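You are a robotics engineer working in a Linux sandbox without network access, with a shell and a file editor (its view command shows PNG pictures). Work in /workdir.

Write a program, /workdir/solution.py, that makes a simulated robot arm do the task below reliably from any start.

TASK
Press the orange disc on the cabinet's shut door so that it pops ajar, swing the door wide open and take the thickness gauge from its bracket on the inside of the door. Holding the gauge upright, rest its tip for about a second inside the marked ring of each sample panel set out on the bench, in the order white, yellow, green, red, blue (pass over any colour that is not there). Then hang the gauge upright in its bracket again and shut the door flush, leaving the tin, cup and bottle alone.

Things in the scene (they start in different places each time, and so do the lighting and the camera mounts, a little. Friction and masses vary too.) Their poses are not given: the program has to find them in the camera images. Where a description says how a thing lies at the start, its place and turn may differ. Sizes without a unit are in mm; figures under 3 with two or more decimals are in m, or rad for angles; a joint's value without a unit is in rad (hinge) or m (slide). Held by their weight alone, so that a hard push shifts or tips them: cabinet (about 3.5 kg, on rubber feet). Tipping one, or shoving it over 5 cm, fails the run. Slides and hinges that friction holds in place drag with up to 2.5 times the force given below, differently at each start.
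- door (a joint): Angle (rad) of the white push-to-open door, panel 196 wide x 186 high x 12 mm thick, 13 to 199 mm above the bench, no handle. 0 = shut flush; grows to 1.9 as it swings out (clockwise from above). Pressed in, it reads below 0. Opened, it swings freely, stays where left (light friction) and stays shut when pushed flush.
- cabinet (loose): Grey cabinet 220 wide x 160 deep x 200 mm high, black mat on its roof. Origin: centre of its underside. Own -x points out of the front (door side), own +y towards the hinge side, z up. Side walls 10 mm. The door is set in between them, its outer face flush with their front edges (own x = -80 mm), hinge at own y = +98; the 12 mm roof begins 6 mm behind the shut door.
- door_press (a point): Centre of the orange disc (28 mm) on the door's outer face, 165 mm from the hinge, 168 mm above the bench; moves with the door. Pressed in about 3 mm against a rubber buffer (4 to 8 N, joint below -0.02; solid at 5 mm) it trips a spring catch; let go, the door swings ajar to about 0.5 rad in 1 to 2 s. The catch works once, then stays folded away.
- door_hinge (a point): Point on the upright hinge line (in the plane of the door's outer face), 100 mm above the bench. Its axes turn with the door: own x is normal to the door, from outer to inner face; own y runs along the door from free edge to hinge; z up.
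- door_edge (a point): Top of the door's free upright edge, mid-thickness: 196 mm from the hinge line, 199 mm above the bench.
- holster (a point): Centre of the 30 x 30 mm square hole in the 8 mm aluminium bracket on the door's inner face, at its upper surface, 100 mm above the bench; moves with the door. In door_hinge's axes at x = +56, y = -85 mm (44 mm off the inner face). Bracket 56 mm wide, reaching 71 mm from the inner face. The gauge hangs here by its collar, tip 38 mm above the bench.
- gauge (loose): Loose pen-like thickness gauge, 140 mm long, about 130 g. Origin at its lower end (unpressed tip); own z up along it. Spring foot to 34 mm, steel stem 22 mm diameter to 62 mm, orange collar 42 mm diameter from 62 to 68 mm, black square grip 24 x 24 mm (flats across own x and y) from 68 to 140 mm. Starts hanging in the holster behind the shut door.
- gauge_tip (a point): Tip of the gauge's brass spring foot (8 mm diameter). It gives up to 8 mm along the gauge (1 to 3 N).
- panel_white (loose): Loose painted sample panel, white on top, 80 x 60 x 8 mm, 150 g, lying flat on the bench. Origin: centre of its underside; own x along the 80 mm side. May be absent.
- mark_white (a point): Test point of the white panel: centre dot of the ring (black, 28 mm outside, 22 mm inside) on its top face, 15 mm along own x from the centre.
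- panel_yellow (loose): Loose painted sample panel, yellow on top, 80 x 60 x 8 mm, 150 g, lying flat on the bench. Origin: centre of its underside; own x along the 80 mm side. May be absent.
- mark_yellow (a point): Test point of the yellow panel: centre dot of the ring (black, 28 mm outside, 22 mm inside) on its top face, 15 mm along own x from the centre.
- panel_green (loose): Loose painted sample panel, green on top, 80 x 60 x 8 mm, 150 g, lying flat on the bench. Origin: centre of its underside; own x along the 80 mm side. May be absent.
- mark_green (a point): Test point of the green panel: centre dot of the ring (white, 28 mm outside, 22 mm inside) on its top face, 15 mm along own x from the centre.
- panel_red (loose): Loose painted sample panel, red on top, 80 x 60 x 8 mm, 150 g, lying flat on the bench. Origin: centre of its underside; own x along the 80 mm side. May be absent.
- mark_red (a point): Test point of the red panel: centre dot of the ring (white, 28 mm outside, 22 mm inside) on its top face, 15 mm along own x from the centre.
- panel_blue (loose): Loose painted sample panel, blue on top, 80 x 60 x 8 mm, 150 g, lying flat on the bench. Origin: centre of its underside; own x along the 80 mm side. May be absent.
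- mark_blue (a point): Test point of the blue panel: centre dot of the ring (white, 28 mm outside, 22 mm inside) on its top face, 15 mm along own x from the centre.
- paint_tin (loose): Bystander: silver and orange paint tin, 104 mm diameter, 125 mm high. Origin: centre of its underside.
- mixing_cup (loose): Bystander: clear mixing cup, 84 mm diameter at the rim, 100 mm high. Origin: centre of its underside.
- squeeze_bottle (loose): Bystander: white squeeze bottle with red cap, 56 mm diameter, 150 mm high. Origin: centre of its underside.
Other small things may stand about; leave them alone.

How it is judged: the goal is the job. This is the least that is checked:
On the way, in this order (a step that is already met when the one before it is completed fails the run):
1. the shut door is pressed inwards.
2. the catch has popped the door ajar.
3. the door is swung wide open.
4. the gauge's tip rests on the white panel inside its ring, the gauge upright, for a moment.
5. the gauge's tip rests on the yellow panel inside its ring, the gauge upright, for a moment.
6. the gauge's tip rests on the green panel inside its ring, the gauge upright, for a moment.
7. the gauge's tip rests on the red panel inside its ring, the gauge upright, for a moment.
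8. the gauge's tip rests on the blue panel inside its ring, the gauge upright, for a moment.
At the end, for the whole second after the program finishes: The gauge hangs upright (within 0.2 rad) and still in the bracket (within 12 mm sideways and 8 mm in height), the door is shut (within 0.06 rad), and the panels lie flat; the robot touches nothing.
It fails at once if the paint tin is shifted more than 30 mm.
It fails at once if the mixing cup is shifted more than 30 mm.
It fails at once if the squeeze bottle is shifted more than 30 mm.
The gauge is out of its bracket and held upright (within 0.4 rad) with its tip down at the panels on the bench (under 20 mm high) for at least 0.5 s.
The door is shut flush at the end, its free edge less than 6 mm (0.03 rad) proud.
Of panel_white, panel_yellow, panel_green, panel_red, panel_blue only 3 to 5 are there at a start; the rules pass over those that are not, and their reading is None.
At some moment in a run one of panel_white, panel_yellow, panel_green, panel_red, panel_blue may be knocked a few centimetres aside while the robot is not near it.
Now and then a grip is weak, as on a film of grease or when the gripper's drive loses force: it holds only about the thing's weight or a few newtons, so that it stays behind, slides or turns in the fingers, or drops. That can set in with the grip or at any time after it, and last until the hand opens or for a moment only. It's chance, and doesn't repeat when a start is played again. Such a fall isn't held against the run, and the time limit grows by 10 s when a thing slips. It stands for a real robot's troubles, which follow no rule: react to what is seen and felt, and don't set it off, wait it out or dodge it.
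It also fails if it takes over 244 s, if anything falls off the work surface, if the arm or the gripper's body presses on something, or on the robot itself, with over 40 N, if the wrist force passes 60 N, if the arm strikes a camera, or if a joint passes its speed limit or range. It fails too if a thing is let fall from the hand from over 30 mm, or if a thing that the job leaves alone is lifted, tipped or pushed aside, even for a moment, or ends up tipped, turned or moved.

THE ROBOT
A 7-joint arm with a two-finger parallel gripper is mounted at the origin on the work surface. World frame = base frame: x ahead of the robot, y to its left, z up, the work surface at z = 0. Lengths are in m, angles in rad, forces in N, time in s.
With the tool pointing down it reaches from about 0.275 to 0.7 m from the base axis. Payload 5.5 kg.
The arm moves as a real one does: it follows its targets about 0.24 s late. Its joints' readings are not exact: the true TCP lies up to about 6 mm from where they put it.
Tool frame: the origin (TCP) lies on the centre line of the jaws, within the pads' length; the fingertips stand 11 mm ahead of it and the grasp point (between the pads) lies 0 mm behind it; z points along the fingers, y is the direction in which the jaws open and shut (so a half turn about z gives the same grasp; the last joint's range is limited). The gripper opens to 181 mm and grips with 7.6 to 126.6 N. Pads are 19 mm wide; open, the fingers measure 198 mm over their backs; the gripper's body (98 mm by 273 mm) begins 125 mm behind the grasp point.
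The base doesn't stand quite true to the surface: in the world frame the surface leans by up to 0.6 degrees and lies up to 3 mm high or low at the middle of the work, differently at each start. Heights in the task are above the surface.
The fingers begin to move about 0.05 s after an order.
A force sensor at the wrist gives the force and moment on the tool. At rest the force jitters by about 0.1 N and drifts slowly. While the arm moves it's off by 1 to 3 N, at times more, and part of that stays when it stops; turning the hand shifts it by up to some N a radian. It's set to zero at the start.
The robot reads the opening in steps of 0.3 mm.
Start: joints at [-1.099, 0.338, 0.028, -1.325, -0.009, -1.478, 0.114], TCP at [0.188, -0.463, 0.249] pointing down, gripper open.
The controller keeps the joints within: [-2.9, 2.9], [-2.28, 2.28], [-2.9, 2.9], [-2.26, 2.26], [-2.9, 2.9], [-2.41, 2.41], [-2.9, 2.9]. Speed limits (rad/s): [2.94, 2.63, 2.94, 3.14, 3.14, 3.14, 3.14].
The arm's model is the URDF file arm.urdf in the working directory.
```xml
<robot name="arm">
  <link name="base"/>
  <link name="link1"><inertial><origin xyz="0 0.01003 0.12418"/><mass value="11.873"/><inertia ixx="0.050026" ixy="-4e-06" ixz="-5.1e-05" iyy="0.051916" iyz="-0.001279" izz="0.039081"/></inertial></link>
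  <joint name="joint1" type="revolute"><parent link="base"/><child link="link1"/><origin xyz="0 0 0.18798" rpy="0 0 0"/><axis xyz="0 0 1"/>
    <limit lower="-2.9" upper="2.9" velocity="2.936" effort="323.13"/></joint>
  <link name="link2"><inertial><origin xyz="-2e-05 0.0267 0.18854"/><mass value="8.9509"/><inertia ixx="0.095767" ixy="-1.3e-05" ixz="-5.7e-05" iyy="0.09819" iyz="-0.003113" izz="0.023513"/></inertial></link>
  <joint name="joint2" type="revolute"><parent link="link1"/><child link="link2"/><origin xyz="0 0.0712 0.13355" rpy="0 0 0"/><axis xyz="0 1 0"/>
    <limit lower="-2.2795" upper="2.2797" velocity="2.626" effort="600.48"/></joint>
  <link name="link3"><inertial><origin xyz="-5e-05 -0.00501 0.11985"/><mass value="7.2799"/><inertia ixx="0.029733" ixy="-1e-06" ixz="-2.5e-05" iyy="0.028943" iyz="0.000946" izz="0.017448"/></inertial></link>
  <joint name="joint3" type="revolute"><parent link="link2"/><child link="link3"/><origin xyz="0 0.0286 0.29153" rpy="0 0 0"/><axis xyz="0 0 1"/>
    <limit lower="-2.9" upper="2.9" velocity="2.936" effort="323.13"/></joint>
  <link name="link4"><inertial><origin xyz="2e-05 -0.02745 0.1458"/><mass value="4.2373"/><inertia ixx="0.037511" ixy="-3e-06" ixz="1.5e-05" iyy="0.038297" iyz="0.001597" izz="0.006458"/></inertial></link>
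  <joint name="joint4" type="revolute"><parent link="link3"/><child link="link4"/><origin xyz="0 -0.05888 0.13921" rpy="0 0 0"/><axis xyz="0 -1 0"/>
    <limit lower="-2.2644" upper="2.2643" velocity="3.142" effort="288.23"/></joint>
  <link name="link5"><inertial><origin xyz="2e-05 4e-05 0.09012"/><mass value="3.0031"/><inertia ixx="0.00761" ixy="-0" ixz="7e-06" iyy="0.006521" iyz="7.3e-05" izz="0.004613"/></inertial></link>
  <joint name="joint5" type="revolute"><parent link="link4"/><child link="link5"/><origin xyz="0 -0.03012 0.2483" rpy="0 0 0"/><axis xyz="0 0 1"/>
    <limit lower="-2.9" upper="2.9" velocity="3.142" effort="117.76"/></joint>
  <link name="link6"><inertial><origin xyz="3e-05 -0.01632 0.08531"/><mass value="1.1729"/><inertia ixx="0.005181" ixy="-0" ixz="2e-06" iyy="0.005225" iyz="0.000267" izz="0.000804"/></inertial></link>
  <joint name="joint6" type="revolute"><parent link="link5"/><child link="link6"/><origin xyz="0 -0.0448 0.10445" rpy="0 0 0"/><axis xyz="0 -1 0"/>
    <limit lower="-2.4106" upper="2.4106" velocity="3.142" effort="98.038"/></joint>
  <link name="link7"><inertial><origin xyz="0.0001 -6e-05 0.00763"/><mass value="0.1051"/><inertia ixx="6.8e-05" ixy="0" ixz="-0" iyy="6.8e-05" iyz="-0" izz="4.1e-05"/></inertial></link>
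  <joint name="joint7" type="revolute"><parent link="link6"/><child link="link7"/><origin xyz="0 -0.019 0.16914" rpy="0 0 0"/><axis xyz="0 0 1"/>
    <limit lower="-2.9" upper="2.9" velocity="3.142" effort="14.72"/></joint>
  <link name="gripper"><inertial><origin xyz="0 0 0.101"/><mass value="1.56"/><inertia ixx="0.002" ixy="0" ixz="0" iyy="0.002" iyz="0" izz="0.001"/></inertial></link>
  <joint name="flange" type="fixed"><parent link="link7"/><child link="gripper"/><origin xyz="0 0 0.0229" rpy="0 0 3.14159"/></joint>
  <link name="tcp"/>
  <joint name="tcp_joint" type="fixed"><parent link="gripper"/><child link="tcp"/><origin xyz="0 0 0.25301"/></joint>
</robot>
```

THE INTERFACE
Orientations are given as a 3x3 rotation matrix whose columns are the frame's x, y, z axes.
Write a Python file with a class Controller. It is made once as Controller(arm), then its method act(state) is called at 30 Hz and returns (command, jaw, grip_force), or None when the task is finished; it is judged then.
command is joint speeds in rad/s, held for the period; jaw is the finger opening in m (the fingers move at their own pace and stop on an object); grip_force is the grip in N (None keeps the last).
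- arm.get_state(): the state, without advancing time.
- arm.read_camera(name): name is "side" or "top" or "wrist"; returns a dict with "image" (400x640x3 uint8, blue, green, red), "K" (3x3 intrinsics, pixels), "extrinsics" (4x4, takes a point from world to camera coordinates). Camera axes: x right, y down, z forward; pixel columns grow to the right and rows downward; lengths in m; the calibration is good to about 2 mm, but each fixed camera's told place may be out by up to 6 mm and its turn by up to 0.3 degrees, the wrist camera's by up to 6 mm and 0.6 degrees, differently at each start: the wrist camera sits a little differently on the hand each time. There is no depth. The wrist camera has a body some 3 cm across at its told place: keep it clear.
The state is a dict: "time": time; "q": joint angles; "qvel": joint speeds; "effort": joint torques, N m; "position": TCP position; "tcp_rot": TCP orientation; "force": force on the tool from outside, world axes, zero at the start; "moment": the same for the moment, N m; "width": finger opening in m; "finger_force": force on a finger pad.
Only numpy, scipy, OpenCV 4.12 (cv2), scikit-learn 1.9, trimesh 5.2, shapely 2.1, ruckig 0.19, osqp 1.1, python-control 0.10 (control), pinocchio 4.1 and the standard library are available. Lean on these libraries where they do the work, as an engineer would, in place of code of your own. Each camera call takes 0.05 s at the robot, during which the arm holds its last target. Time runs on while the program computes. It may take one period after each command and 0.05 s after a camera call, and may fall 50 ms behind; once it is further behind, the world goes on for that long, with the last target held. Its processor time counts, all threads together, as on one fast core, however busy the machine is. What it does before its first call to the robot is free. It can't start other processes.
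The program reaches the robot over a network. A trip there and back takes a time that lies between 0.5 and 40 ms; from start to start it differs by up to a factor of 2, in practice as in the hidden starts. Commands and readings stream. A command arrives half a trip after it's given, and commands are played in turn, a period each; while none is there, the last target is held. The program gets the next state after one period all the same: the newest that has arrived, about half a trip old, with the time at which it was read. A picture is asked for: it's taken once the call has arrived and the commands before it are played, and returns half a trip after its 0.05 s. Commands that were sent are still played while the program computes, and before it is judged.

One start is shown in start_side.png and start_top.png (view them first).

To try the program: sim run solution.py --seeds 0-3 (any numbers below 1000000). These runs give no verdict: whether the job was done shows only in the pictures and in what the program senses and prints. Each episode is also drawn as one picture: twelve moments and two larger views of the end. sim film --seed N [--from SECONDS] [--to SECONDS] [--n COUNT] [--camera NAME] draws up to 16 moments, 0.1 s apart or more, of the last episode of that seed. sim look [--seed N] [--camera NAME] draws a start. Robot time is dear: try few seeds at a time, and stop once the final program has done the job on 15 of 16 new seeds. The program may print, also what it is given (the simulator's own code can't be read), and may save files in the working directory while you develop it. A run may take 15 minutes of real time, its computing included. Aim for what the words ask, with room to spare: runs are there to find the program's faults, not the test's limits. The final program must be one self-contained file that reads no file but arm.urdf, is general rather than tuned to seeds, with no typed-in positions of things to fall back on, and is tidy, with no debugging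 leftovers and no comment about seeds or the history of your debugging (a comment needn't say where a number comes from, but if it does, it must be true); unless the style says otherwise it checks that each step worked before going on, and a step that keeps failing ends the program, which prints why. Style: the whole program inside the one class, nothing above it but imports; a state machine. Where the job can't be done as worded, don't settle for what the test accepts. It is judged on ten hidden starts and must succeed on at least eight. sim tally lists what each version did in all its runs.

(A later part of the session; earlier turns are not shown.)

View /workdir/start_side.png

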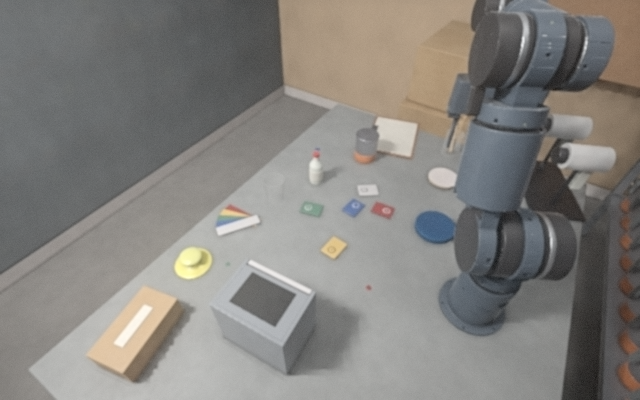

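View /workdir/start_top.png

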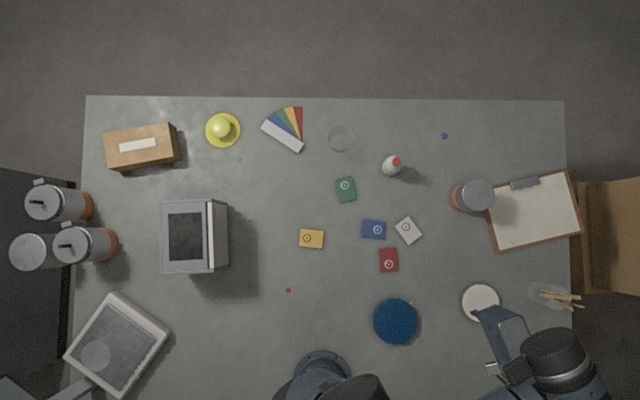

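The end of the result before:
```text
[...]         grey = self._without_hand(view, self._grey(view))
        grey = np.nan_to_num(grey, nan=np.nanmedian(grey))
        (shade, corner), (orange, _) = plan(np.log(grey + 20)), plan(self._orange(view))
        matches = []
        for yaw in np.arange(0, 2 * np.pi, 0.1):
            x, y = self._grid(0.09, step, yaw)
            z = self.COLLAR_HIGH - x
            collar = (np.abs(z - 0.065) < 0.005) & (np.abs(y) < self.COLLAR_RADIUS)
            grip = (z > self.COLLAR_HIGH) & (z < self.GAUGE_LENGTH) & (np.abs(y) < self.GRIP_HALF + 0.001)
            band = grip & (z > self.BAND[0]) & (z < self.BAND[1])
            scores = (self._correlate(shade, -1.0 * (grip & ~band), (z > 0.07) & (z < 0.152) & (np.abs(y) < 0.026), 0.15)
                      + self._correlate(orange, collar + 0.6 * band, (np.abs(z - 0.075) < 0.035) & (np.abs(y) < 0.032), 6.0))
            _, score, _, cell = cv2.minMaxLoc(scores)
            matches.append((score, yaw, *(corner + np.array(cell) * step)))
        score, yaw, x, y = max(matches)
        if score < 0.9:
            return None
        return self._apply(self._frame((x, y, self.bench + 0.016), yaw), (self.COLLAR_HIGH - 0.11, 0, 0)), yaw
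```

```bash
cd /workdir && sed -n 1,430p solution.py
```

```bash
cd /workdir && sed -n 431,860p solution.py
```

```bash
cd /workdir && sed -n 861,1270p solution.py; cat ed.py; cat dev.py; cat dry.py
```

```text
from collections import Counter, deque
from itertools import product
from types import SimpleNamespace

import cv2
import numpy as np
import pinocchio as pin
from ruckig import InputParameter, Ruckig, Trajectory
from scipy import ndimage
from scipy.optimize import least_squares


class Controller:
    """Opens the cabinet, gauges the sample panels, hangs the gauge back and shuts the door.

    A state machine; each state is a generator that yields joint speeds and returns the next state:

        survey > calibrate > list_panels > press > swing_open > take > measure (each panel) > hang > seat > shut

    A slip leads to `recover`: the gauge is hung up and taken afresh, after `fetch` has picked it off the bench
    if it fell.

    A hand pose is (x, y, z, yaw, tilt): yaw is the heading of the hand's camera side, and a positive tilt
    leans the wrist that way. The hold is the hand pose in the frame of the gauge.
    """

    class Failed(Exception):
        """A step did not work. Arguments: why, and the state to try again from if not the same one."""

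    class Slipped(Exception):
        """The gauge moved in the fingers, or left them."""

    DT = 1 / 30
    UP = np.array([0.0, 0.0, 1.0])
    MAX_FAILURES = 4
    MAX_SLIPS = 12
    JOINT_RANGE = np.array([2.9, 2.28, 2.9, 2.26, 2.9, 2.41, 2.9]) - 0.08
    JOINT_SPEED = 1.8
    SHOULDER_HEIGHT, WRIST_TO_TCP = 0.3215, 0.445
    SPAN = (0.385, 0.768)  # from shoulder to wrist, with the elbow neither at its stop nor straight

    FULL_OPEN = 0.18
    FINGERTIP = 0.011
    FINGER_THICKNESS = 0.0085
    PAD_HALF = 0.0095
    GRIP_FORCE = 40.0

    FIELD = ((0.45, 0.0), (0.45, 0.8))  # middle and half size of the area within the arm's reach

    ROOF = 0.2
    MAT_HALF = (0.05, 0.07)
    HINGE = (-0.08, 0.098, 0.0)
    DOOR_WIDTH, DOOR_THICKNESS, DOOR_BOTTOM, DOOR_TOP = 0.196, 0.012, 0.013, 0.199
    DISC = (0.0, -0.165, 0.168)
    HOLSTER = (0.056, -0.085, 0.1)
    WIDE_OPEN = 1.7
    CLEAR_HEIGHT = 0.24

    COLLAR_LOW, COLLAR_HIGH, COLLAR_RADIUS = 0.062, 0.068, 0.021
    GAUGE_LENGTH, GRIP_HALF = 0.14, 0.012
    BAND = (0.0812, 0.0852)  # heights of the orange band round the grip, as seen in the wrist pictures
    HOLD = np.array([0.0, 0.0, 0.102, 0.0, 0.3])  # leaning, so that the wrist camera sees the tip
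    CARRY_HEIGHT = 0.03  # of the tip, between the panels
    LIFT_HEIGHT = 0.118  # of the tip, over the bracket
    GRIP_TO_STEM = 0.072  # between the two places where a lying gauge is picked up
    PICK_TILT = -0.92  # of the hand, over a lying gauge

    BOTTLE, TIN, CUP = (0.028, 0.15), (0.052, 0.125), (0.042, 0.1)  # radius and height
    CLUTTER_HEIGHT = 0.14  # taken for things of unknown height
    HIT = 100.0  # cost of a point of the hand in a bystander; one over clutter costs 1
    APPROACH = np.array([0.0, 0.0, 0.165, 0.0, 0.0])  # a pick comes straight down from this much higher

    ORDER = ("white", "yellow", "green", "red", "blue")
    HUES = {"yellow": (-4, 1, 3), "green": (0, 1, -1), "red": (-1, -1, 2), "blue": (1, 0, -1)}  # blue, green, red
    PANEL_TOP, PANEL_HALF, MARK_OFFSET = 0.008, (0.04, 0.03), 0.015
    RING_INNER, RING_OUTER = 0.011, 0.014

    def __init__(self, arm):
        cv2.setNumThreads(1)
        self.arm = arm
        self.model = pin.buildModelFromUrdf("arm.urdf")
        self.data = self.model.createData()
        self.tcp_id = self.model.getFrameId("tcp")
        self.reading = None
        self.forces = deque(maxlen=4)
        self.q = None
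        self.pose = None
        self.jaw = self.FULL_OPEN
        self.correction = np.eye(4)
        self.mount = None
        self.cabinet = None
        self.lean = None
        self.door = 0.0
        self.bench = 0.0
        self.clutter = None
        self.bystanders = []
        self.open_hand, self.shut_hand = self._hand_points(0.05), self._hand_points(0.028)
        self.overview = None
        self.sightings = []
        self.panels = {}
        self.todo = []
        self.holster_view = None
        self.hold = None
        self.held_edges = self._held_edges()
        self.last_seen = None
        self.slips = 0
        self.hold_is_rough = False
        self.interrupted = None
        self.failures = Counter()
        self._enter("survey")

    # ------------------------------------------------------------------ state machine

    def act(self, state):
        self.reading = state
        self.forces.append(np.array(state["force"]))
        if self.q is None:
            self.q = np.array(state["q"])
            self.pose = self._pose_of(self._forward(self.q))
        while self.state is not None:
            try:
                speeds = next(self.steps)
            except StopIteration as finished:
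                self._enter(finished.value)
            except self.Failed as failure:
                self._retry(*failure.args)
            except self.Slipped:
                self.interrupted = self.state
                self._enter("recover")
            else:
                self.q = self.q + speeds * self.DT
                return speeds, self.jaw, self.GRIP_FORCE
        return None

    def _enter(self, state):
        self.state = state
        if state is not None:
            self.steps = getattr(self, state)()

    def _retry(self, reason, resume=None):
        self.failures[self.state] += 1
        if self.failures[self.state] < self.MAX_FAILURES:
            print(f"{self.reading['time']:.1f} s, {self.state}: {reason}; trying again")
            self._enter(resume or self.state)
        else:
            print(f"Giving up, '{self.state}' keeps failing: {reason}")
            self._enter(None)

    # ------------------------------------------------------------------ states

    def survey(self):
        """Find the cabinet and the panels from above."""
        yield from self._wait(0.1)
        self.overview = self._look("top", frames=3)
        self.cabinet = self._find_cabinet(self.overview, *self.FIELD, np.arange(0, 2 * np.pi, 0.08))
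        self.sightings = self._sight_panels(self.overview)
        if not self._best_sightings(self.sightings):
            raise self.Failed("no panel seen")
        return "calibrate"

    def calibrate(self):
        """Find how the wrist camera sits on the hand, from the finger pads at several openings."""
        x, y = np.mean([mark[:2] for mark in self._best_sightings(self.sightings).values()], axis=0)
        over_panels = np.array([x, y, 0.27, np.arctan2(y, x), 0.0])
        views = []
        for opening, pose in ((0.08, self.pose), (0.13, over_panels), (self.FULL_OPEN, over_panels)):
            self.jaw = opening
            yield from self._fly(pose)
            yield from self._settle()
            views.append(self._look("wrist"))
        self._fit_mount(views)
        return "list_panels"

    def list_panels(self):
        """Settle which panels there are, with a closer look, and go to the cabinet."""
        self.sightings += self._sight_panels(self._look("wrist", frames=2))
        self.panels = self._best_sightings(self.sightings)
        self.todo = [colour for colour in self.ORDER if colour in self.panels]
        if len(self.todo) < 3:
            raise self.Failed(f"only {len(self.todo)} panels seen")
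        print("Panels:", ", ".join(self.todo))
        self.bystanders = self._find_bystanders(self.overview)
        self.clutter = self._map_clutter(self.overview)
        self._choose_lean()
        yield from self._view_cabinet(first=True)
        return "press"

    def press(self):
        """Press the disc and see the door pop ajar."""
        if self.failures["press"]:
            yield from self._view_cabinet()
        if self.door < 0.1:
            extra = self.failures["press"]
            yield from self._push_disc(depth=0.0046 + 0.0005 * extra, force=10.0 + extra)
            yield from self._move(self._disc_pose(0.1) + [0, 0, 0.07, 0, 0])
            yield from self._view_cabinet()
        if self.door < 0.25:
            raise self.Failed(f"the door is only {self.door:.2f} rad ajar")
        return "swing_open"

    def swing_open(self):
        """Reach behind the door and push it wide open."""
        if self.failures["swing_open"]:
            yield from self._view_cabinet()
        start = max(self.door - 0.16, self.door / 2)
        yield from self._swing(start, self.WIDE_OPEN, self.DOOR_THICKNESS + 0.011)
        self.door = self.WIDE_OPEN
        yield from self._view_holster()
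        if self.door < self.WIDE_OPEN - 0.15:
            raise self.Failed(f"the door opened only to {self.door:.2f} rad")
        self._map_door()
        return "take"

    def take(self):
        """Grip the hanging gauge and lift it out of the bracket."""
        if self.holster_view is None:
            yield from self._view_holster()
        gauge, self.holster_view = self._see_hanging_gauge(self.holster_view), None
        if gauge is None:
            self.last_seen = self._porch()
            return "fetch"
        tip, yaw = gauge[:3], gauge[3]
        self.jaw = 0.052
        yield from self._move(self._holding(tip + 0.065 * self.UP, yaw, self.HOLD))
        yield from self._move(self._holding(tip, yaw, self.HOLD), speed=0.06, limit=6.0)
        yield from self._grip(self.HOLD)
        yield from self._shift(0.012 * self.UP, speed=0.03)
        yield from self._settle()
        view = self._look("wrist", frames=2)
        self._check_hold(view)
        self.hold, _ = self._fit_hold(view, self.hold, (2, 1.5), slide=0.0005, turn=0.003)
        yield from self._lift_tip(self.LIFT_HEIGHT, speed=0.06)
        porch = self._porch()
        yield from self._move(self._holding(porch, self._choose_yaw([porch], yaw)), speed=0.2)
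        return "measure"

    def measure(self):
        """Rest the tip in the ring of the next panel."""
        colour = self.todo[0]
        mark = yield from self._hover(colour)
        yield from self._place_tip(mark + 0.014 * self.UP)
        rest = self._force()[2]
        load = lambda: self._force()[2] - rest
        down = lambda: load() > (1.4 if self._tip()[2] < mark[2] + 0.003 else 3.5)
        yield from self._shift(-0.026 * self.UP, speed=0.008, until=down, watch=False)
        yield from self._wait(0.4)
        view = self._look("wrist")
        self._check_hold(view)
        centre = self._fit_ring(view, mark, 0.0005, share=0.3)
        if load() < 0.9 or abs(self._tip()[2] - mark[2] + 0.004) > 0.007:
            raise self.Failed(f"the tip does not rest on the {colour} panel")
        if centre is not None and np.linalg.norm((centre - self._tip())[:2]) > 0.005:
            raise self.Failed(f"the tip is off the centre of the {colour} ring")
        yield from self._wait(0.9)
        self._check_hold()
        self.todo.pop(0)
        self.failures["measure"] = 0
        return "measure" if self.todo else "hang"

    def hang(self):
        """Bring the gauge upright over the bracket, and look whether the door still stands as it did."""
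        self.bench = self.cabinet[2]
        seat, porch = self._seat(), self._porch()
        above, facing = np.r_[seat[:2], porch[2]], self.cabinet[3] - self.door
        if not -0.1 < self.hold[4] < 0.5 or abs(self.pose[4] - self.hold[4]) > 0.6:
            yield from self._rise()
            inward = self.pose[:2] * min(1.0, 0.55 / np.hypot(*self.pose[:2]))
            yield from self._move(np.r_[inward, self.pose[2:4], 0.0])
            yield from self._move(self._unwrap(np.r_[porch[:2], self.CLEAR_HEIGHT, facing - 0.8, 0.0]))
        else:
            if np.linalg.norm((self._tip() - seat)[:2]) > 0.16:
                yield from self._carry(porch, self._choose_yaw([porch], facing))
            yield from self._lift_tip(self.LIFT_HEIGHT)
        yield from self._move(self._holding(above, self._choose_yaw([above, seat], facing, np.arange(-1.9, 0.5, 0.1))), speed=0.2)
        yield from self._settle()
        view = self._look("wrist", frames=2)
        self._check_hold(view)
        self._fit_door(view, near=self.door)
        return "seat"

    def seat(self):
        """Lower the gauge until its collar rests on the bracket, let go and see that it hangs."""
        if self.hold is not None:
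            seat, doubt = self._seat(), 0.016 if self.hold_is_rough else 0.003
            if self._tip()[2] - seat[2] > self.COLLAR_LOW:
                yield from self._place_tip(np.r_[seat[:2], self._tip()[2]])
            rest = self._force()[2]
            for gap, speed, force in ((doubt + 0.006, 0.025, 3.0), (-doubt - 0.004, 0.005, 2.0)):
                drop = self._tip(self.pose)[2] - seat[2] - gap
                if drop > 0 and (yield from self._shift(-drop * self.UP, speed=speed, watch=gap > 0,
                                                        until=lambda: self._force()[2] - rest > force)):
                    break
            if self._tip()[2] - seat[2] > doubt + 0.006:
                yield from self._shift(0.012 * self.UP, limit=np.inf, watch=False)
                raise self.Failed("the gauge does not go into the bracket", "hang")
            self._release()
            yield from self._settle()
        yield from self._view_holster()
        if self.todo or self._see_hanging_gauge(self.holster_view) is None:
            return "take"
        return "shut"

    def shut(self):
        """Swing the door to, push it flush and see that it is."""
        if self.failures["shut"]:
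            yield from self._view_cabinet()
        if self.door > 0.12:
            yield from self._swing(self.door + 0.16, 0.06, -0.011)
            self.door = 0.08
        yield from self._push_disc(depth=0.0012, force=4.0)
        yield from self._move(self._disc_pose(0.04) + [0, 0, 0.03, 0, 0])
        yield from self._view_cabinet()
        if abs(self.door) > 0.015:
            raise self.Failed(f"the door stands {self.door:.3f} rad open")
        print("Done: the panels are gauged, the gauge hangs in its bracket and the door is shut.")
        return None

    def recover(self):
        """Find out what became of a gauge that slipped. If it is still held, it is hung up and gripped afresh."""
        self.slips += 1
        if self.slips > self.MAX_SLIPS:
            print("Giving up, the gauge keeps slipping")
            return None
        yield from self._settle()
        self.last_seen = self._tip()
        at_bracket = np.linalg.norm((self.last_seen - self._seat())[:2]) < 0.03
        if not self._gripping():
            print(f"{self.reading['time']:.1f} s: the gauge has left the fingers")
            self._release()
            yield from self._settle()
            return "take" if at_bracket else "fetch"
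        view = self._look("wrist", frames=2)
        hold = self._find_hold(view)
        if hold is None:
            yield from self._shift(0.012 * self.UP, speed=0.05, watch=False)
            raise self.Failed("the gauge was not made out between the fingers")
        if self._has_moved(view, hold):
            print(f"{self.reading['time']:.1f} s: the gauge has slipped in the fingers")
            self.hold, self.hold_is_rough = hold, True
        elif self.interrupted == "measure":
            return "measure"
        return "seat" if at_bracket and self._tip()[2] - self._seat()[2] < self.COLLAR_LOW else "hang"

    def fetch(self):
        """Pick the fallen gauge off the bench, slantwise so that it can be turned upright and hung.

        Where there is no room for that, it is first lifted from above and laid where there is.
        """
        grip, heading = yield from self._search_bench()
        slantwise = self._slantwise_pick(grip, heading, most=3.0)
        if slantwise is not None:
            yield from self._pick_off_bench(slantwise)
            self.hold = self._find_hold(self._look("wrist", frames=2))
            if self.hold is None:
                yield from self._lower_to_bench(slantwise)
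                self._release()
                raise self.Failed("the gauge was not made out between the fingers")
            self.hold_is_rough = True
            self.failures["fetch"] = 0
            return "hang"
        options = list(product((0.0, self.GRIP_TO_STEM), (0.0, -0.3, 0.3), (0.0, np.pi),
                               (0.0, -0.12, 0.12, -0.25, 0.25, -0.5, 0.5, -0.8, 0.8)))
        picks = [self._over_bench(grip + along * self._direction(heading), heading + skew + flip, tilt)
                 for along, skew, flip, tilt in options]
        choice = self._best_pick(picks, [30 * along + 5 * abs(skew) + 2 * abs(tilt) for along, skew, _, tilt in options])
        if choice is None:
            raise self.Failed("the gauge lies where the hand cannot get at it")
        pick, (along, _, flip, _) = picks[choice], options[choice]
        place = self._find_room(pick, along, flip)
        yield from self._pick_off_bench(pick)
        yield from self._fly(np.r_[place[:2], self.CLEAR_HEIGHT, place[3], 0.0])
        yield from self._go_down_to(place)
        self._release()
        yield from self._settle()
        self.last_seen = place[:3]
        self.failures["fetch"] += 1
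        return "fetch"

    # ------------------------------------------------------------------ gauge moves

    def _seat(self):
        """Where the tip is when the gauge hangs in the bracket."""
        return self._apply(self._door_frame(self.cabinet, self.door), self.HOLSTER) - self.COLLAR_LOW * self.UP

    def _porch(self):
        """A place for the tip well clear of the door and the cabinet, on the way to and from the bracket."""
        return self._apply(self._door_frame(self.cabinet, self.door), (0.16, -0.16, self.LIFT_HEIGHT))

    def _holding(self, tip, yaw, hold=None):
        """The hand pose that holds the gauge upright with its tip at `tip`."""
        hold = self.hold if hold is None else hold
        return self._at(self._frame(tip, yaw), hold[:3], 0.0, hold[4])

    def _tip(self, pose=None):
        """Where the held gauge's tip is, or would be with the hand at `pose`."""
        tool = self._forward(np.array(self.reading["q"])) if pose is None else self._tool_frame(pose)
        return (tool @ np.linalg.inv(self._tool_frame(self.hold)))[:3, 3]

    def _gripping(self):
        return 0.018 < self.reading["width"] < 2 * self.GRIP_HALF + 0.004

    def _close(self):
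        yield from self._settle()
        self.jaw = 0.0
        yield from self._wait(0.3)
        yield from self._settle()
        if not self._gripping():
            width = self.reading["width"]
            self._release()
            yield from self._settle()
            raise self.Failed(f"the fingers closed to {width * 1000:.0f} mm, not squarely on the gauge")

    def _grip(self, hold):
        yield from self._close()
        self.hold_is_rough = False
        self.hold = self._find_hold(self._look("wrist", frames=2), hold)
        if self.hold is None:
            self._release()
            yield from self._settle()
            raise self.Failed("the gauge was not made out between the fingers")

    def _release(self):
        self.jaw, self.hold = 0.046, None

    def _lift_tip(self, height, speed=0.12):
        """Raise the tip to at least `height` over the bench, and hold the gauge upright."""
        tip = self._tip(self.pose)
        rise = max(self.bench + height - tip[2], 0.0) * self.UP
        if rise[2] > 0.002:
            yield from self._shift(rise, speed=speed)
```

```text
        if abs(self.pose[4] - self.hold[4]) > 0.02:
            yield from self._move(self._holding(tip + rise, self.pose[3]))

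    def _place_tip(self, tip):
        """Bring the upright gauge's tip to rest at `tip`."""
        yield from self._move(self._holding(tip, self.pose[3]), speed=0.1, watch=False)
        yield from self._settle()

    def _carry(self, goal, yaw):
        """Carry the gauge low over the bench to above `goal`, round whatever stands in the way."""
        yield from self._lift_tip(self.CARRY_HEIGHT)
        first_yaw = self.pose[3]
        start = self.pose[:3] - self._holding(np.zeros(3), first_yaw)[:3]
        end = np.r_[goal[:2], self.bench + self.CARRY_HEIGHT + self.PANEL_TOP]
        last_yaw = self._holding(end, yaw)[3]
        middle = np.r_[self._route(start[:2], end[:2]), end[2]]
        tip = lambda s: (1 - s) ** 2 * start + 2 * s * (1 - s) * middle + s ** 2 * end
        length = np.linalg.norm(middle - start) + np.linalg.norm(end - middle)
        yield from self._follow(lambda s: self._holding(tip(s), first_yaw + s * (last_yaw - first_yaw)),
                                length, abs(last_yaw - first_yaw), speed=0.18)

    def _hover(self, colour):
        """Bring the tip over a panel's ring and measure its centre; look about if the panel was knocked aside."""
        for _ in range(3):
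            mark = np.r_[self.panels[colour][:2], self.bench + self.PANEL_TOP]
            yaw = self._choose_yaw([mark, mark + 0.04 * self.UP], self.pose[3])
            yield from self._carry(mark, yaw)
            for height in (None, 0.11):
                if height:
                    yield from self._lift_tip(height)
                yield from self._settle()
                view = self._look("wrist", frames=2)
                self._check_hold(view)
                found = self._recognise(colour, self._sight_panels(view, mark, (0.15, 0.15)))
                centre = None if found is None else self._fit_ring(view, found[:3], 0.006, share=0.5)
                if centre is not None:
                    break
            else:
                yield from self._find_from_above(colour)
                continue
            self.panels[colour] = np.r_[centre, found[3]]
            if height is None and np.linalg.norm((centre - mark)[:2]) < 0.025:
                self.bench = centre[2] - self.PANEL_TOP
                return centre
        raise self.Failed(f"the {colour} panel's ring was not found")

    def _find_from_above(self, colour):
        """Take the arm out of the top camera's way and look for a panel there."""
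        yield from self._carry(self._porch(), self._choose_yaw([self._porch()], self.pose[3]))
        yield from self._settle()
        found = self._recognise(colour, self._sight_panels(self._look("top", frames=3)))
        if found is not None:
            self.panels[colour] = found

    def _recognise(self, colour, sightings):
        """A panel's mark: the ring where it was (glare can change its hue), or else the best one of its colour."""
        for _, _, mark in sightings:
            if np.linalg.norm((mark - self.panels[colour])[:2]) < 0.02:
                return mark
        return self._best_sightings(sightings).get(colour)

    def _search_bench(self):
        """Look for the fallen gauge round where it was last seen. Returns a point on its grip and its tip's heading."""
        yield from self._rise()
        self.jaw = self.FULL_OPEN
        radius, bearing = np.hypot(*self.last_seen[:2]), np.arctan2(self.last_seen[1], self.last_seen[0])
        spots = [self._unwrap(np.r_[self.last_seen[:2], self.CLEAR_HEIGHT, self.pose[3], 0.0])]
        for out, onward in ((-0.12, 0.0), (0.12, 0.0), (0.0, -0.45), (0.0, 0.45)):
            place = np.clip(radius + out, 0.33, 0.7) * self._direction(bearing + onward)
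            spots.append(np.r_[place[:2], self.CLEAR_HEIGHT, bearing + onward, -0.25 if radius + out > 0.6 else 0.0])
        for spot in spots:
            yield from self._fly(spot)
            yield from self._settle()
            found = self._find_lying_gauge(self._look("wrist", frames=2))
            if found is not None:
                return found
        raise self.Failed("the fallen gauge was not found")

    def _go_down_to(self, pose):
        yield from self._fly(np.r_[pose[:2], self.CLEAR_HEIGHT, pose[3:]])
        yield from self._move(pose + self.APPROACH)
        yield from self._lower_to_bench(pose)

    def _lower_to_bench(self, pose):
        """Come down to `pose`, or to just short of whatever the hand or the gauge touches first."""
        yield from self._move(pose + [0, 0, 0.011, 0, 0], speed=0.15, limit=8.0)
        yield from self._settle()
        rest = self._force()[2]
        if (yield from self._move(pose, speed=0.005, until=lambda: self._force()[2] - rest > 1.5)):
            yield from self._shift((self.reading["position"][2] + 0.002 - self.pose[2]) * self.UP, limit=30.0)

    def _over_bench(self, place, yaw, tilt):
        """Hand pose at `place` with the fingertips just clear of the bench."""
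        height = self.bench + 0.005 + self.FINGERTIP * np.cos(tilt) + self.PAD_HALF * abs(np.sin(tilt))
        return self._unwrap(np.r_[place[:2], height, yaw, tilt])

    def _pick_off_bench(self, pose):
        self.jaw = 0.07
        yield from self._go_down_to(pose)
        yield from self._close()
        yield from self._shift(0.02 * self.UP, speed=0.05, limit=30.0)
        yield from self._settle()

    # ------------------------------------------------------------------ planning

    def _clutter_at(self, points):
        cells = (np.reshape(points, (-1, points.shape[-1]))[:, :2] - self.clutter.corner) / self.clutter.step
        return ndimage.map_coordinates(self.clutter.cells, cells.T[::-1], order=1, cval=1.0).reshape(points.shape[:-1])

    def _route(self, start, end):
        """Control point of the least cluttered, then shortest, quadratic curve between two places."""
        bends = np.stack(np.meshgrid(*[np.linspace(-0.24, 0.24, 13)] * 2), axis=-1).reshape(-1, 1, 2)
        middles, s = (start + end) / 2 + bends, np.linspace(0, 1, 25)[:, None]
        curves = (1 - s) ** 2 * start + 2 * s * (1 - s) * middles + s ** 2 * end
        around = 0.03 * np.array([(0, 0), (1, 0), (-1, 0), (0, 1), (0, -1)])
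        costs = self._clutter_at(curves[:, :, None] + around).mean(axis=(1, 2)) + 0.15 * np.linalg.norm(bends[:, 0], axis=1)
        radii = np.linalg.norm(curves, axis=2)
        costs += np.maximum(np.maximum(radii.max(axis=1) - radii[0, [0, -1]].max(), min(0.36, radii[0, [0, -1]].min()) - radii.min(axis=1)), 0) * 10
        return middles[costs.argmin(), 0]

    def _hand_points(self, finger_span):
        """Points on the underside of the fingers, the gripper's body, the lug behind it and the wrist."""
        def slab(xs, half_width, zs):
            ys = np.linspace(-half_width, half_width, 2 + int(half_width / 0.009))
            return np.stack(np.meshgrid(xs, ys, zs), axis=-1).reshape(-1, 3)

        return np.concatenate([slab((-0.012, 0.012), finger_span, np.arange(0.0, -0.12, -0.025)),
                               slab((-0.033, -0.011, 0.011, 0.033), 0.137, np.arange(-0.125, -0.24, -0.025)),
                               slab([-0.052], 0.07, [-0.125]), slab([-0.07], 0.02, [-0.125]),
                               slab((-0.05, 0.05), 0.04, np.arange(-0.25, -0.38, -0.03))])

    def _crowding(self, pose):
        """Cost of the hand's points that are over clutter or in a bystander; infinite if in the cabinet or door."""
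        hand = self._apply(self._tool_frame(pose), self.open_hand if self.hold is None else self.shut_hand)
        heights = hand[:, 2] - self.bench

        def meets(frame, low, high):
            points = self._apply(np.linalg.inv(frame), hand)
            return np.any((points[:, :2] > low).all(axis=1) & (points[:, :2] < high).all(axis=1) & (points[:, 2] < self.ROOF + 0.008))

        if meets(self._cabinet_frame(self.cabinet), (-0.095, -0.125), (0.095, 0.125)):
            return np.inf
        if meets(self._door_frame(self.cabinet, self.door), (-0.015, -0.21), (0.02, 0.0)):
            return np.inf
        hits = sum(np.sum((np.linalg.norm(hand[:, :2] - place, axis=1) < radius + 0.014) & (heights < height + 0.01))
                   for place, radius, height in self.bystanders)
        return self.HIT * hits + np.sum(self._clutter_at(hand) * np.clip((self.CLUTTER_HEIGHT - heights) / 0.02, 0, 1))

    def _choose_yaw(self, tips, wanted, turns=np.arange(-3.0, 3.1, 0.3)):
        """A yaw near `wanted` at which the gauge can be held upright at all of `tips`, with most room at the first."""
        options = [[self._holding(tip, wanted + turn) for tip in tips] for turn in turns]
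        crowding = np.array([[self._crowding(pose) for pose in poses] for poses in options])
        costs = np.where(np.isfinite(crowding).all(axis=1), crowding[:, 0] + 2 * np.abs(turns), np.inf)
        for index in np.argsort(costs):
            if np.isfinite(costs[index]) and self._reachable(*options[index]):
                return options[index][0][3]
        raise self.Failed("the gauge cannot be held upright there")

    def _best_pick(self, poses, penalties, most=HIT):
        """Index of the least crowded of the poses that the hand can come down to, or None."""
        costs = np.add([self._crowding(pose) for pose in poses], penalties)
        for index in np.argsort(costs):
            pose = poses[index]
            high = self._within_span(np.r_[pose[:2], self.CLEAR_HEIGHT, pose[3:]])
            if costs[index] < most and self._reachable(high, pose + self.APPROACH, pose):
                return index
        return None

    def _slantwise_pick(self, grip, heading, most):
        pose = self._over_bench(grip, heading, self.PICK_TILT)
        return None if self._best_pick([pose], [0.0], most) is None else pose

    def _find_room(self, pick, along, flip):
        """Where to put the hand to lay the gauge on bare bench, so that it can be picked up slantwise."""
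        options = []
        for radius in (0.4, 0.45, 0.5, 0.55):
            for bearing in np.arange(-0.9, 0.9, 0.12):
                grip = radius * self._direction(bearing) + pick[2] * self.UP
                for new in bearing + np.arange(-2.4, 2.5, 0.4):
                    body = self._apply(self._frame(grip, new), [(x, y, 0) for x in (-0.04, 0, 0.05, 0.11) for y in (-0.03, 0.03)])
                    near = min(np.linalg.norm((body - mark[:3])[:, :2], axis=1).min() for mark in self.panels.values())
                    cost = self._clutter_at(body).mean() + 5 * max(0.08 - near, 0) + 0.1 * np.linalg.norm(grip - pick[:3])
                    options.append((cost, grip, new))
        for _, grip, new in sorted(options, key=lambda option: option[0]):
            place = self._over_bench(grip + along * self._direction(new), new + flip, pick[4])
            slack = ((1.0, 0.0), (1.04, -0.15), (1.04, 0.15), (0.96, -0.15), (0.96, 0.15))
            if all(self._slantwise_pick(grip * scale, new + turn, most=1.0) is not None for scale, turn in slack):
                if self._best_pick([place], [0.0], most=1.0) is not None:
                    return place
        raise self.Failed("there is no room to lay the gauge down")

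    # ------------------------------------------------------------------ door moves

    def _choose_lean(self):
        """Turn and tilt of the hand at the cabinet's front: the farther off that is, the more it leans to the base."""
        for self.lean in ((0.0, 0.1), (-0.3, 0.25), (-0.6, 0.35), (-0.9, 0.4)):
            poses = (self._cabinet_viewpoint(), self._disc_pose(0.05) + [0, 0, 0.07, 0, 0], self._disc_pose(-0.01),
                     self._swing_pose(0.3, 0.0) + [0, 0, 0.06, 0, 0])
            if self._reachable(*[pose + np.r_[0.03 * pose[:2], 0, 0, 0] for pose in poses]):
                return

    def _cabinet_viewpoint(self):
        turn, tilt = self.lean
        back = -0.1 * self._tool_frame([0, 0, 0, np.pi + turn, tilt])[:3, 2]
        return self._at(self._cabinet_frame(self.cabinet), back + (-0.035, 0.0, self.ROOF), np.pi + turn, tilt)

    def _view_cabinet(self, first=False):
        yield from self._rise()
        self.jaw = self.FULL_OPEN
        yield from self._fly(self._cabinet_viewpoint())
        yield from self._settle()
        view = self._look("wrist")
        if first:
            self.cabinet = self._find_cabinet(view, self.cabinet[:2], (0.14, 0.14),
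                                              self.cabinet[3] + np.linspace(-0.09, 0.09, 7))
        self._fit_door(view)

    def _view_holster(self):
        yield from self._rise()
        self.jaw = 0.1
        yield from self._fly(self._at(self._door_frame(self.cabinet, self.door), (0.05, self.HOLSTER[1], 0.245), 0.0, 0.15))
        yield from self._settle()
        view = self._look("wrist", frames=2)
        self._fit_door(view)
        self.holster_view, self.bench = view, self.cabinet[2]

    def _disc_pose(self, gap):
        """Hand pose with the corner of the shut fingertips `gap` in front of the shut door's disc."""
        yaw, tilt = np.pi + self.lean[0], 0.4
        across = self.FINGER_THICKNESS * np.clip(self.lean[0] / 0.3, -1, 1)
        corner = self._apply(self._tool_frame([0, 0, 0, yaw, tilt]), (-self.PAD_HALF, -across, self.FINGERTIP))
        return self._at(self._door_frame(self.cabinet, 0.0), self.DISC - corner - [gap, 0, 0], yaw, tilt)

    def _swing_pose(self, angle, offset):
        """Hand pose with the fingers `offset` along the normal of the door at `angle`, just below its top."""
        place = self._apply(self._door_frame(self.cabinet, angle), (offset, self.DISC[1], 0.183))
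        yaw = np.interp(angle, (0.4, self.WIDE_OPEN), (self.lean[0] - np.pi, -self.WIDE_OPEN))
        return self._unwrap(np.r_[place, self.cabinet[3] + yaw, np.interp(angle, (0.4, 1.3), (self.lean[1], 0.0))])

    def _push_disc(self, depth, force):
        """Push the disc `depth` past the first resistance, or until `force`, and ease off again."""
        self.jaw = 0.0
        gap = 0.012 + 0.17 * max(self.door, 0.0)
        yield from self._move(self._disc_pose(gap + 0.025) + [0, 0, 0.06, 0, 0])
        yield from self._move(self._disc_pose(gap + 0.025), speed=0.1)
        yield from self._move(self._disc_pose(gap), speed=0.05)
        yield from self._settle()
        inward = self._cabinet_frame(self.cabinet)[:3, 0]
        rest = self._force()
        push = lambda: (rest - self._force()) @ inward
        if not (yield from self._move(self._disc_pose(-0.008), speed=0.006, until=lambda: push() > 1.3)):
            raise self.Failed("the door was not felt")
        ahead = (self.pose[:3] - self.reading["position"]) @ inward + 0.0006
        yield from self._shift(inward * max(depth - ahead, 0.0), speed=0.004, until=lambda: push() > force)
        yield from self._wait(0.5)
        yield from self._shift(-inward * 0.007, speed=0.015)

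    def _swing(self, start, end, offset):
        """Lower the shut fingers at door angle `start` and sweep them to `end`, `offset` along the door's normal."""
        place = lambda angle: self._swing_pose(angle, offset)
        self.jaw = 0.0
        above = place(start)
        above[2] = self.CLEAR_HEIGHT
        yield from self._fly(above)
        yield from self._settle()
        yield from self._move(place(start), speed=0.04, limit=5.0)
        arc = abs(end - start)
        yield from self._follow(lambda s: place(start + s * (end - start)), 0.165 * arc, arc, speed=0.07, accel=0.06)
        yield from self._wait(0.3)
        yield from self._move(place(end - 0.05 * np.sign(end - start)) + [0, 0, 0.01, 0, 0])
        yield from self._rise()

    # ------------------------------------------------------------------ frames

    @staticmethod
    def _frame(origin, yaw=0.0, pitch=0.0, roll=0.0):
        return pin.SE3(pin.rpy.rpyToMatrix(roll, pitch, yaw), np.array(origin, float)).homogeneous

    @staticmethod
    def _apply(frame, points):
        return np.asarray(points) @ frame[:3, :3].T + frame[:3, 3]

    @staticmethod
    def _direction(heading):
        return np.array([np.cos(heading), np.sin(heading), 0.0])

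    @staticmethod
    def _wrap(angle):
        return (angle + np.pi) % (2 * np.pi) - np.pi

    def _tool_frame(self, pose):
        return self._frame(pose[:3], pose[3], pose[4], np.pi)

    def _pose_of(self, tool):
        _, tilt, yaw = pin.rpy.matrixToRpy(tool[:3, :3])
        return self._unwrap(np.r_[tool[:3, 3], yaw, tilt])

    def _unwrap(self, pose):
        """The same pose with its yaw within half a turn of the arm's heading, as the last joint needs."""
        heading = np.arctan2(pose[1], pose[0])
        return np.r_[pose[:3], heading + self._wrap(pose[3] - heading), pose[4]]

    def _at(self, frame, point, yaw=0.0, tilt=0.0):
        """Hand pose given in an upright frame."""
        return self._unwrap(np.r_[self._apply(frame, point), np.arctan2(frame[1, 0], frame[0, 0]) + yaw, tilt])

    def _cabinet_frame(self, cabinet):
        return self._frame(cabinet[:3], cabinet[3])

    def _door_frame(self, cabinet, angle):
        return self._cabinet_frame(cabinet) @ self._frame(self.HINGE, -angle)

    # ------------------------------------------------------------------ motion

    def _forward(self, q):
        pin.framesForwardKinematics(self.model, self.data, q)
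        return self.data.oMf[self.tcp_id].homogeneous

    def _inverse(self, pose, q, rounds=3):
        """Joint angles for `pose` near `q`, with the third joint left as it is, and the error that remains."""
        goal = self._tool_frame(pose)
        for _ in range(rounds):
            tool = self._forward(q)
            error = np.r_[goal[:3, 3] - tool[:3, 3], pin.log3(goal[:3, :3] @ tool[:3, :3].T)]
            jacobian = pin.computeFrameJacobian(self.model, self.data, q, self.tcp_id, pin.LOCAL_WORLD_ALIGNED)
            jacobian[:, 2] = 0.0
            step = jacobian.T @ np.linalg.solve(jacobian @ jacobian.T + 1e-5 * np.eye(6), error)
            q = q + step / max(1.0, np.abs(step).max() / 0.3)
        return q, np.linalg.norm(error)

    def _within_span(self, pose):
        """`pose`, shifted towards or away from the base if the elbow would have to straighten or fold too far."""
        wrist = self._apply(self._tool_frame(pose), (0.0, 0.0, -self.WRIST_TO_TCP))
        radius = np.hypot(*wrist[:2])
        allowed = np.sqrt(np.maximum(np.square(self.SPAN) - (wrist[2] - self.SHOULDER_HEIGHT) ** 2, 0.26 ** 2))
        return pose + np.r_[wrist[:2] * (np.clip(radius, *allowed) / radius - 1), 0.0, 0.0, 0.0]

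    def _reachable(self, *poses):
        """Whether the hand can go through `poses` in turn, clear of the joint stops and of singularities."""
        q, last = self.q, self.pose
        for pose in poses:
            if np.abs(self._within_span(pose) - pose).max() > 1e-6:
                return False
            for between in np.linspace(last, pose, 2 + int(np.abs(pose - last).max() / 0.3))[1:]:
                q, error = self._inverse(self._within_span(between), q, rounds=6)
                if error > 1e-3 or (np.abs(q) > self.JOINT_RANGE).any() or q[5] > -0.3:
                    return False
            last = pose
        return True

    def _force(self):
        return np.mean(self.forces, axis=0)

    def _wait(self, seconds):
        for _ in range(round(seconds / self.DT)):
            yield np.zeros(7)

    def _settle(self):
        """Wait until the arm has caught up with its target and the fingers have stopped."""
        yield from self._wait(0.2)
        for _ in range(8):
            position, width = self.reading["position"], self.reading["width"]
            yield from self._wait(0.13)
            if np.linalg.norm(self.reading["position"] - position) < 3e-4 and abs(self.reading["width"] - width) < 5e-4:
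                return

    def _follow(self, path, length, turn, speed=0.25, accel=0.4, until=None, limit=14.0, watch=True):
        """Run along path(0..1). Returns True if `until` stopped it; fails if the force grows by over `limit`.

        A gauge in the hand is felt for all along and, with `watch`, looked at every few periods.
        """
        scale = max(length, turn * 0.25, 1e-4)
        plan, profile = InputParameter(1), Trajectory(1)
        plan.target_position = [1.0]
        plan.max_velocity = [min(speed / max(length, 1e-4), 1.3 / max(turn, 1e-4))]
        plan.max_acceleration, plan.max_jerk = [accel / scale], [5 * accel / scale]
        Ruckig(1).calculate(plan, profile)
        rest = self._force()
        for tick in range(1, int(profile.duration / self.DT) + 2):
            pose = self._within_span(path(profile.at_time(min(tick * self.DT, profile.duration))[0][0]))
            q, error = self._inverse(pose, self.q)
            if error > 0.005 or (np.abs(q) > self.JOINT_RANGE + 0.05).any():
                raise self.Failed("the arm is at the end of its reach")
            self.pose = pose
            speeds = (q - self.q) / self.DT
            yield speeds / max(1.0, np.abs(speeds).max() / self.JOINT_SPEED)
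            if until is not None and until():
                return True
            if np.linalg.norm(self._force() - rest) > limit and np.linalg.norm(self._force()) > np.linalg.norm(rest):
                raise self.Failed("the hand ran into something")
            if self.hold is not None and (not self._gripping() or watch and tick % 12 == 0):
                self._check_hold()
        return False

    def _move(self, goal, **options):
        start = self.pose
        change = goal - start
        return (yield from self._follow(lambda s: start + s * change, np.linalg.norm(change[:3]),
                                        np.linalg.norm(change[3:]), **options))

    def _shift(self, offset, **options):
        return (yield from self._move(self.pose + np.r_[offset, 0.0, 0.0], **options))

    def _rise(self, height=CLEAR_HEIGHT):
        if self.pose[2] < height - 0.002:
            yield from self._shift((0.0, 0.0, height - self.pose[2]), speed=0.15, limit=30.0)

    def _fly(self, goal):
        """Go up above everything on the bench, then to `goal` in an arc about the base."""
        yield from self._rise()
        path = lambda s, start=self.pose: self._between(start, goal, s)
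        length = 2 * np.linalg.norm(np.diff([path(0)[:3], path(0.5)[:3], path(1)[:3]], axis=0), axis=1).max()
        yield from self._follow(path, length, np.linalg.norm(goal[3:] - self.pose[3:]), speed=0.35)

    @staticmethod
    def _between(start, goal, share):
        polar = lambda pose: np.r_[np.hypot(*pose[:2]), np.arctan2(pose[1], pose[0]), pose[2:]]
        radius, heading, *rest = polar(start) + share * (polar(goal) - polar(start))
        return np.r_[radius * np.cos(heading), radius * np.sin(heading), rest]

    # ------------------------------------------------------------------ image tools

    def _look(self, name, frames=1):
        """A picture (the mean of `frames`) with its projection matrix from world points to pixels."""
        shots = [self.arm.read_camera(name) for _ in range(frames)]
        view = SimpleNamespace(image=np.mean([shot["image"] for shot in shots], axis=0, dtype=np.float32),
                               K=shots[-1]["K"], extrinsics=shots[-1]["extrinsics"], width=self.reading["width"])
        if name == "wrist":
            if self.mount is None:
                self.mount = view.extrinsics @ self._forward(np.array(self.reading["q"]))
```

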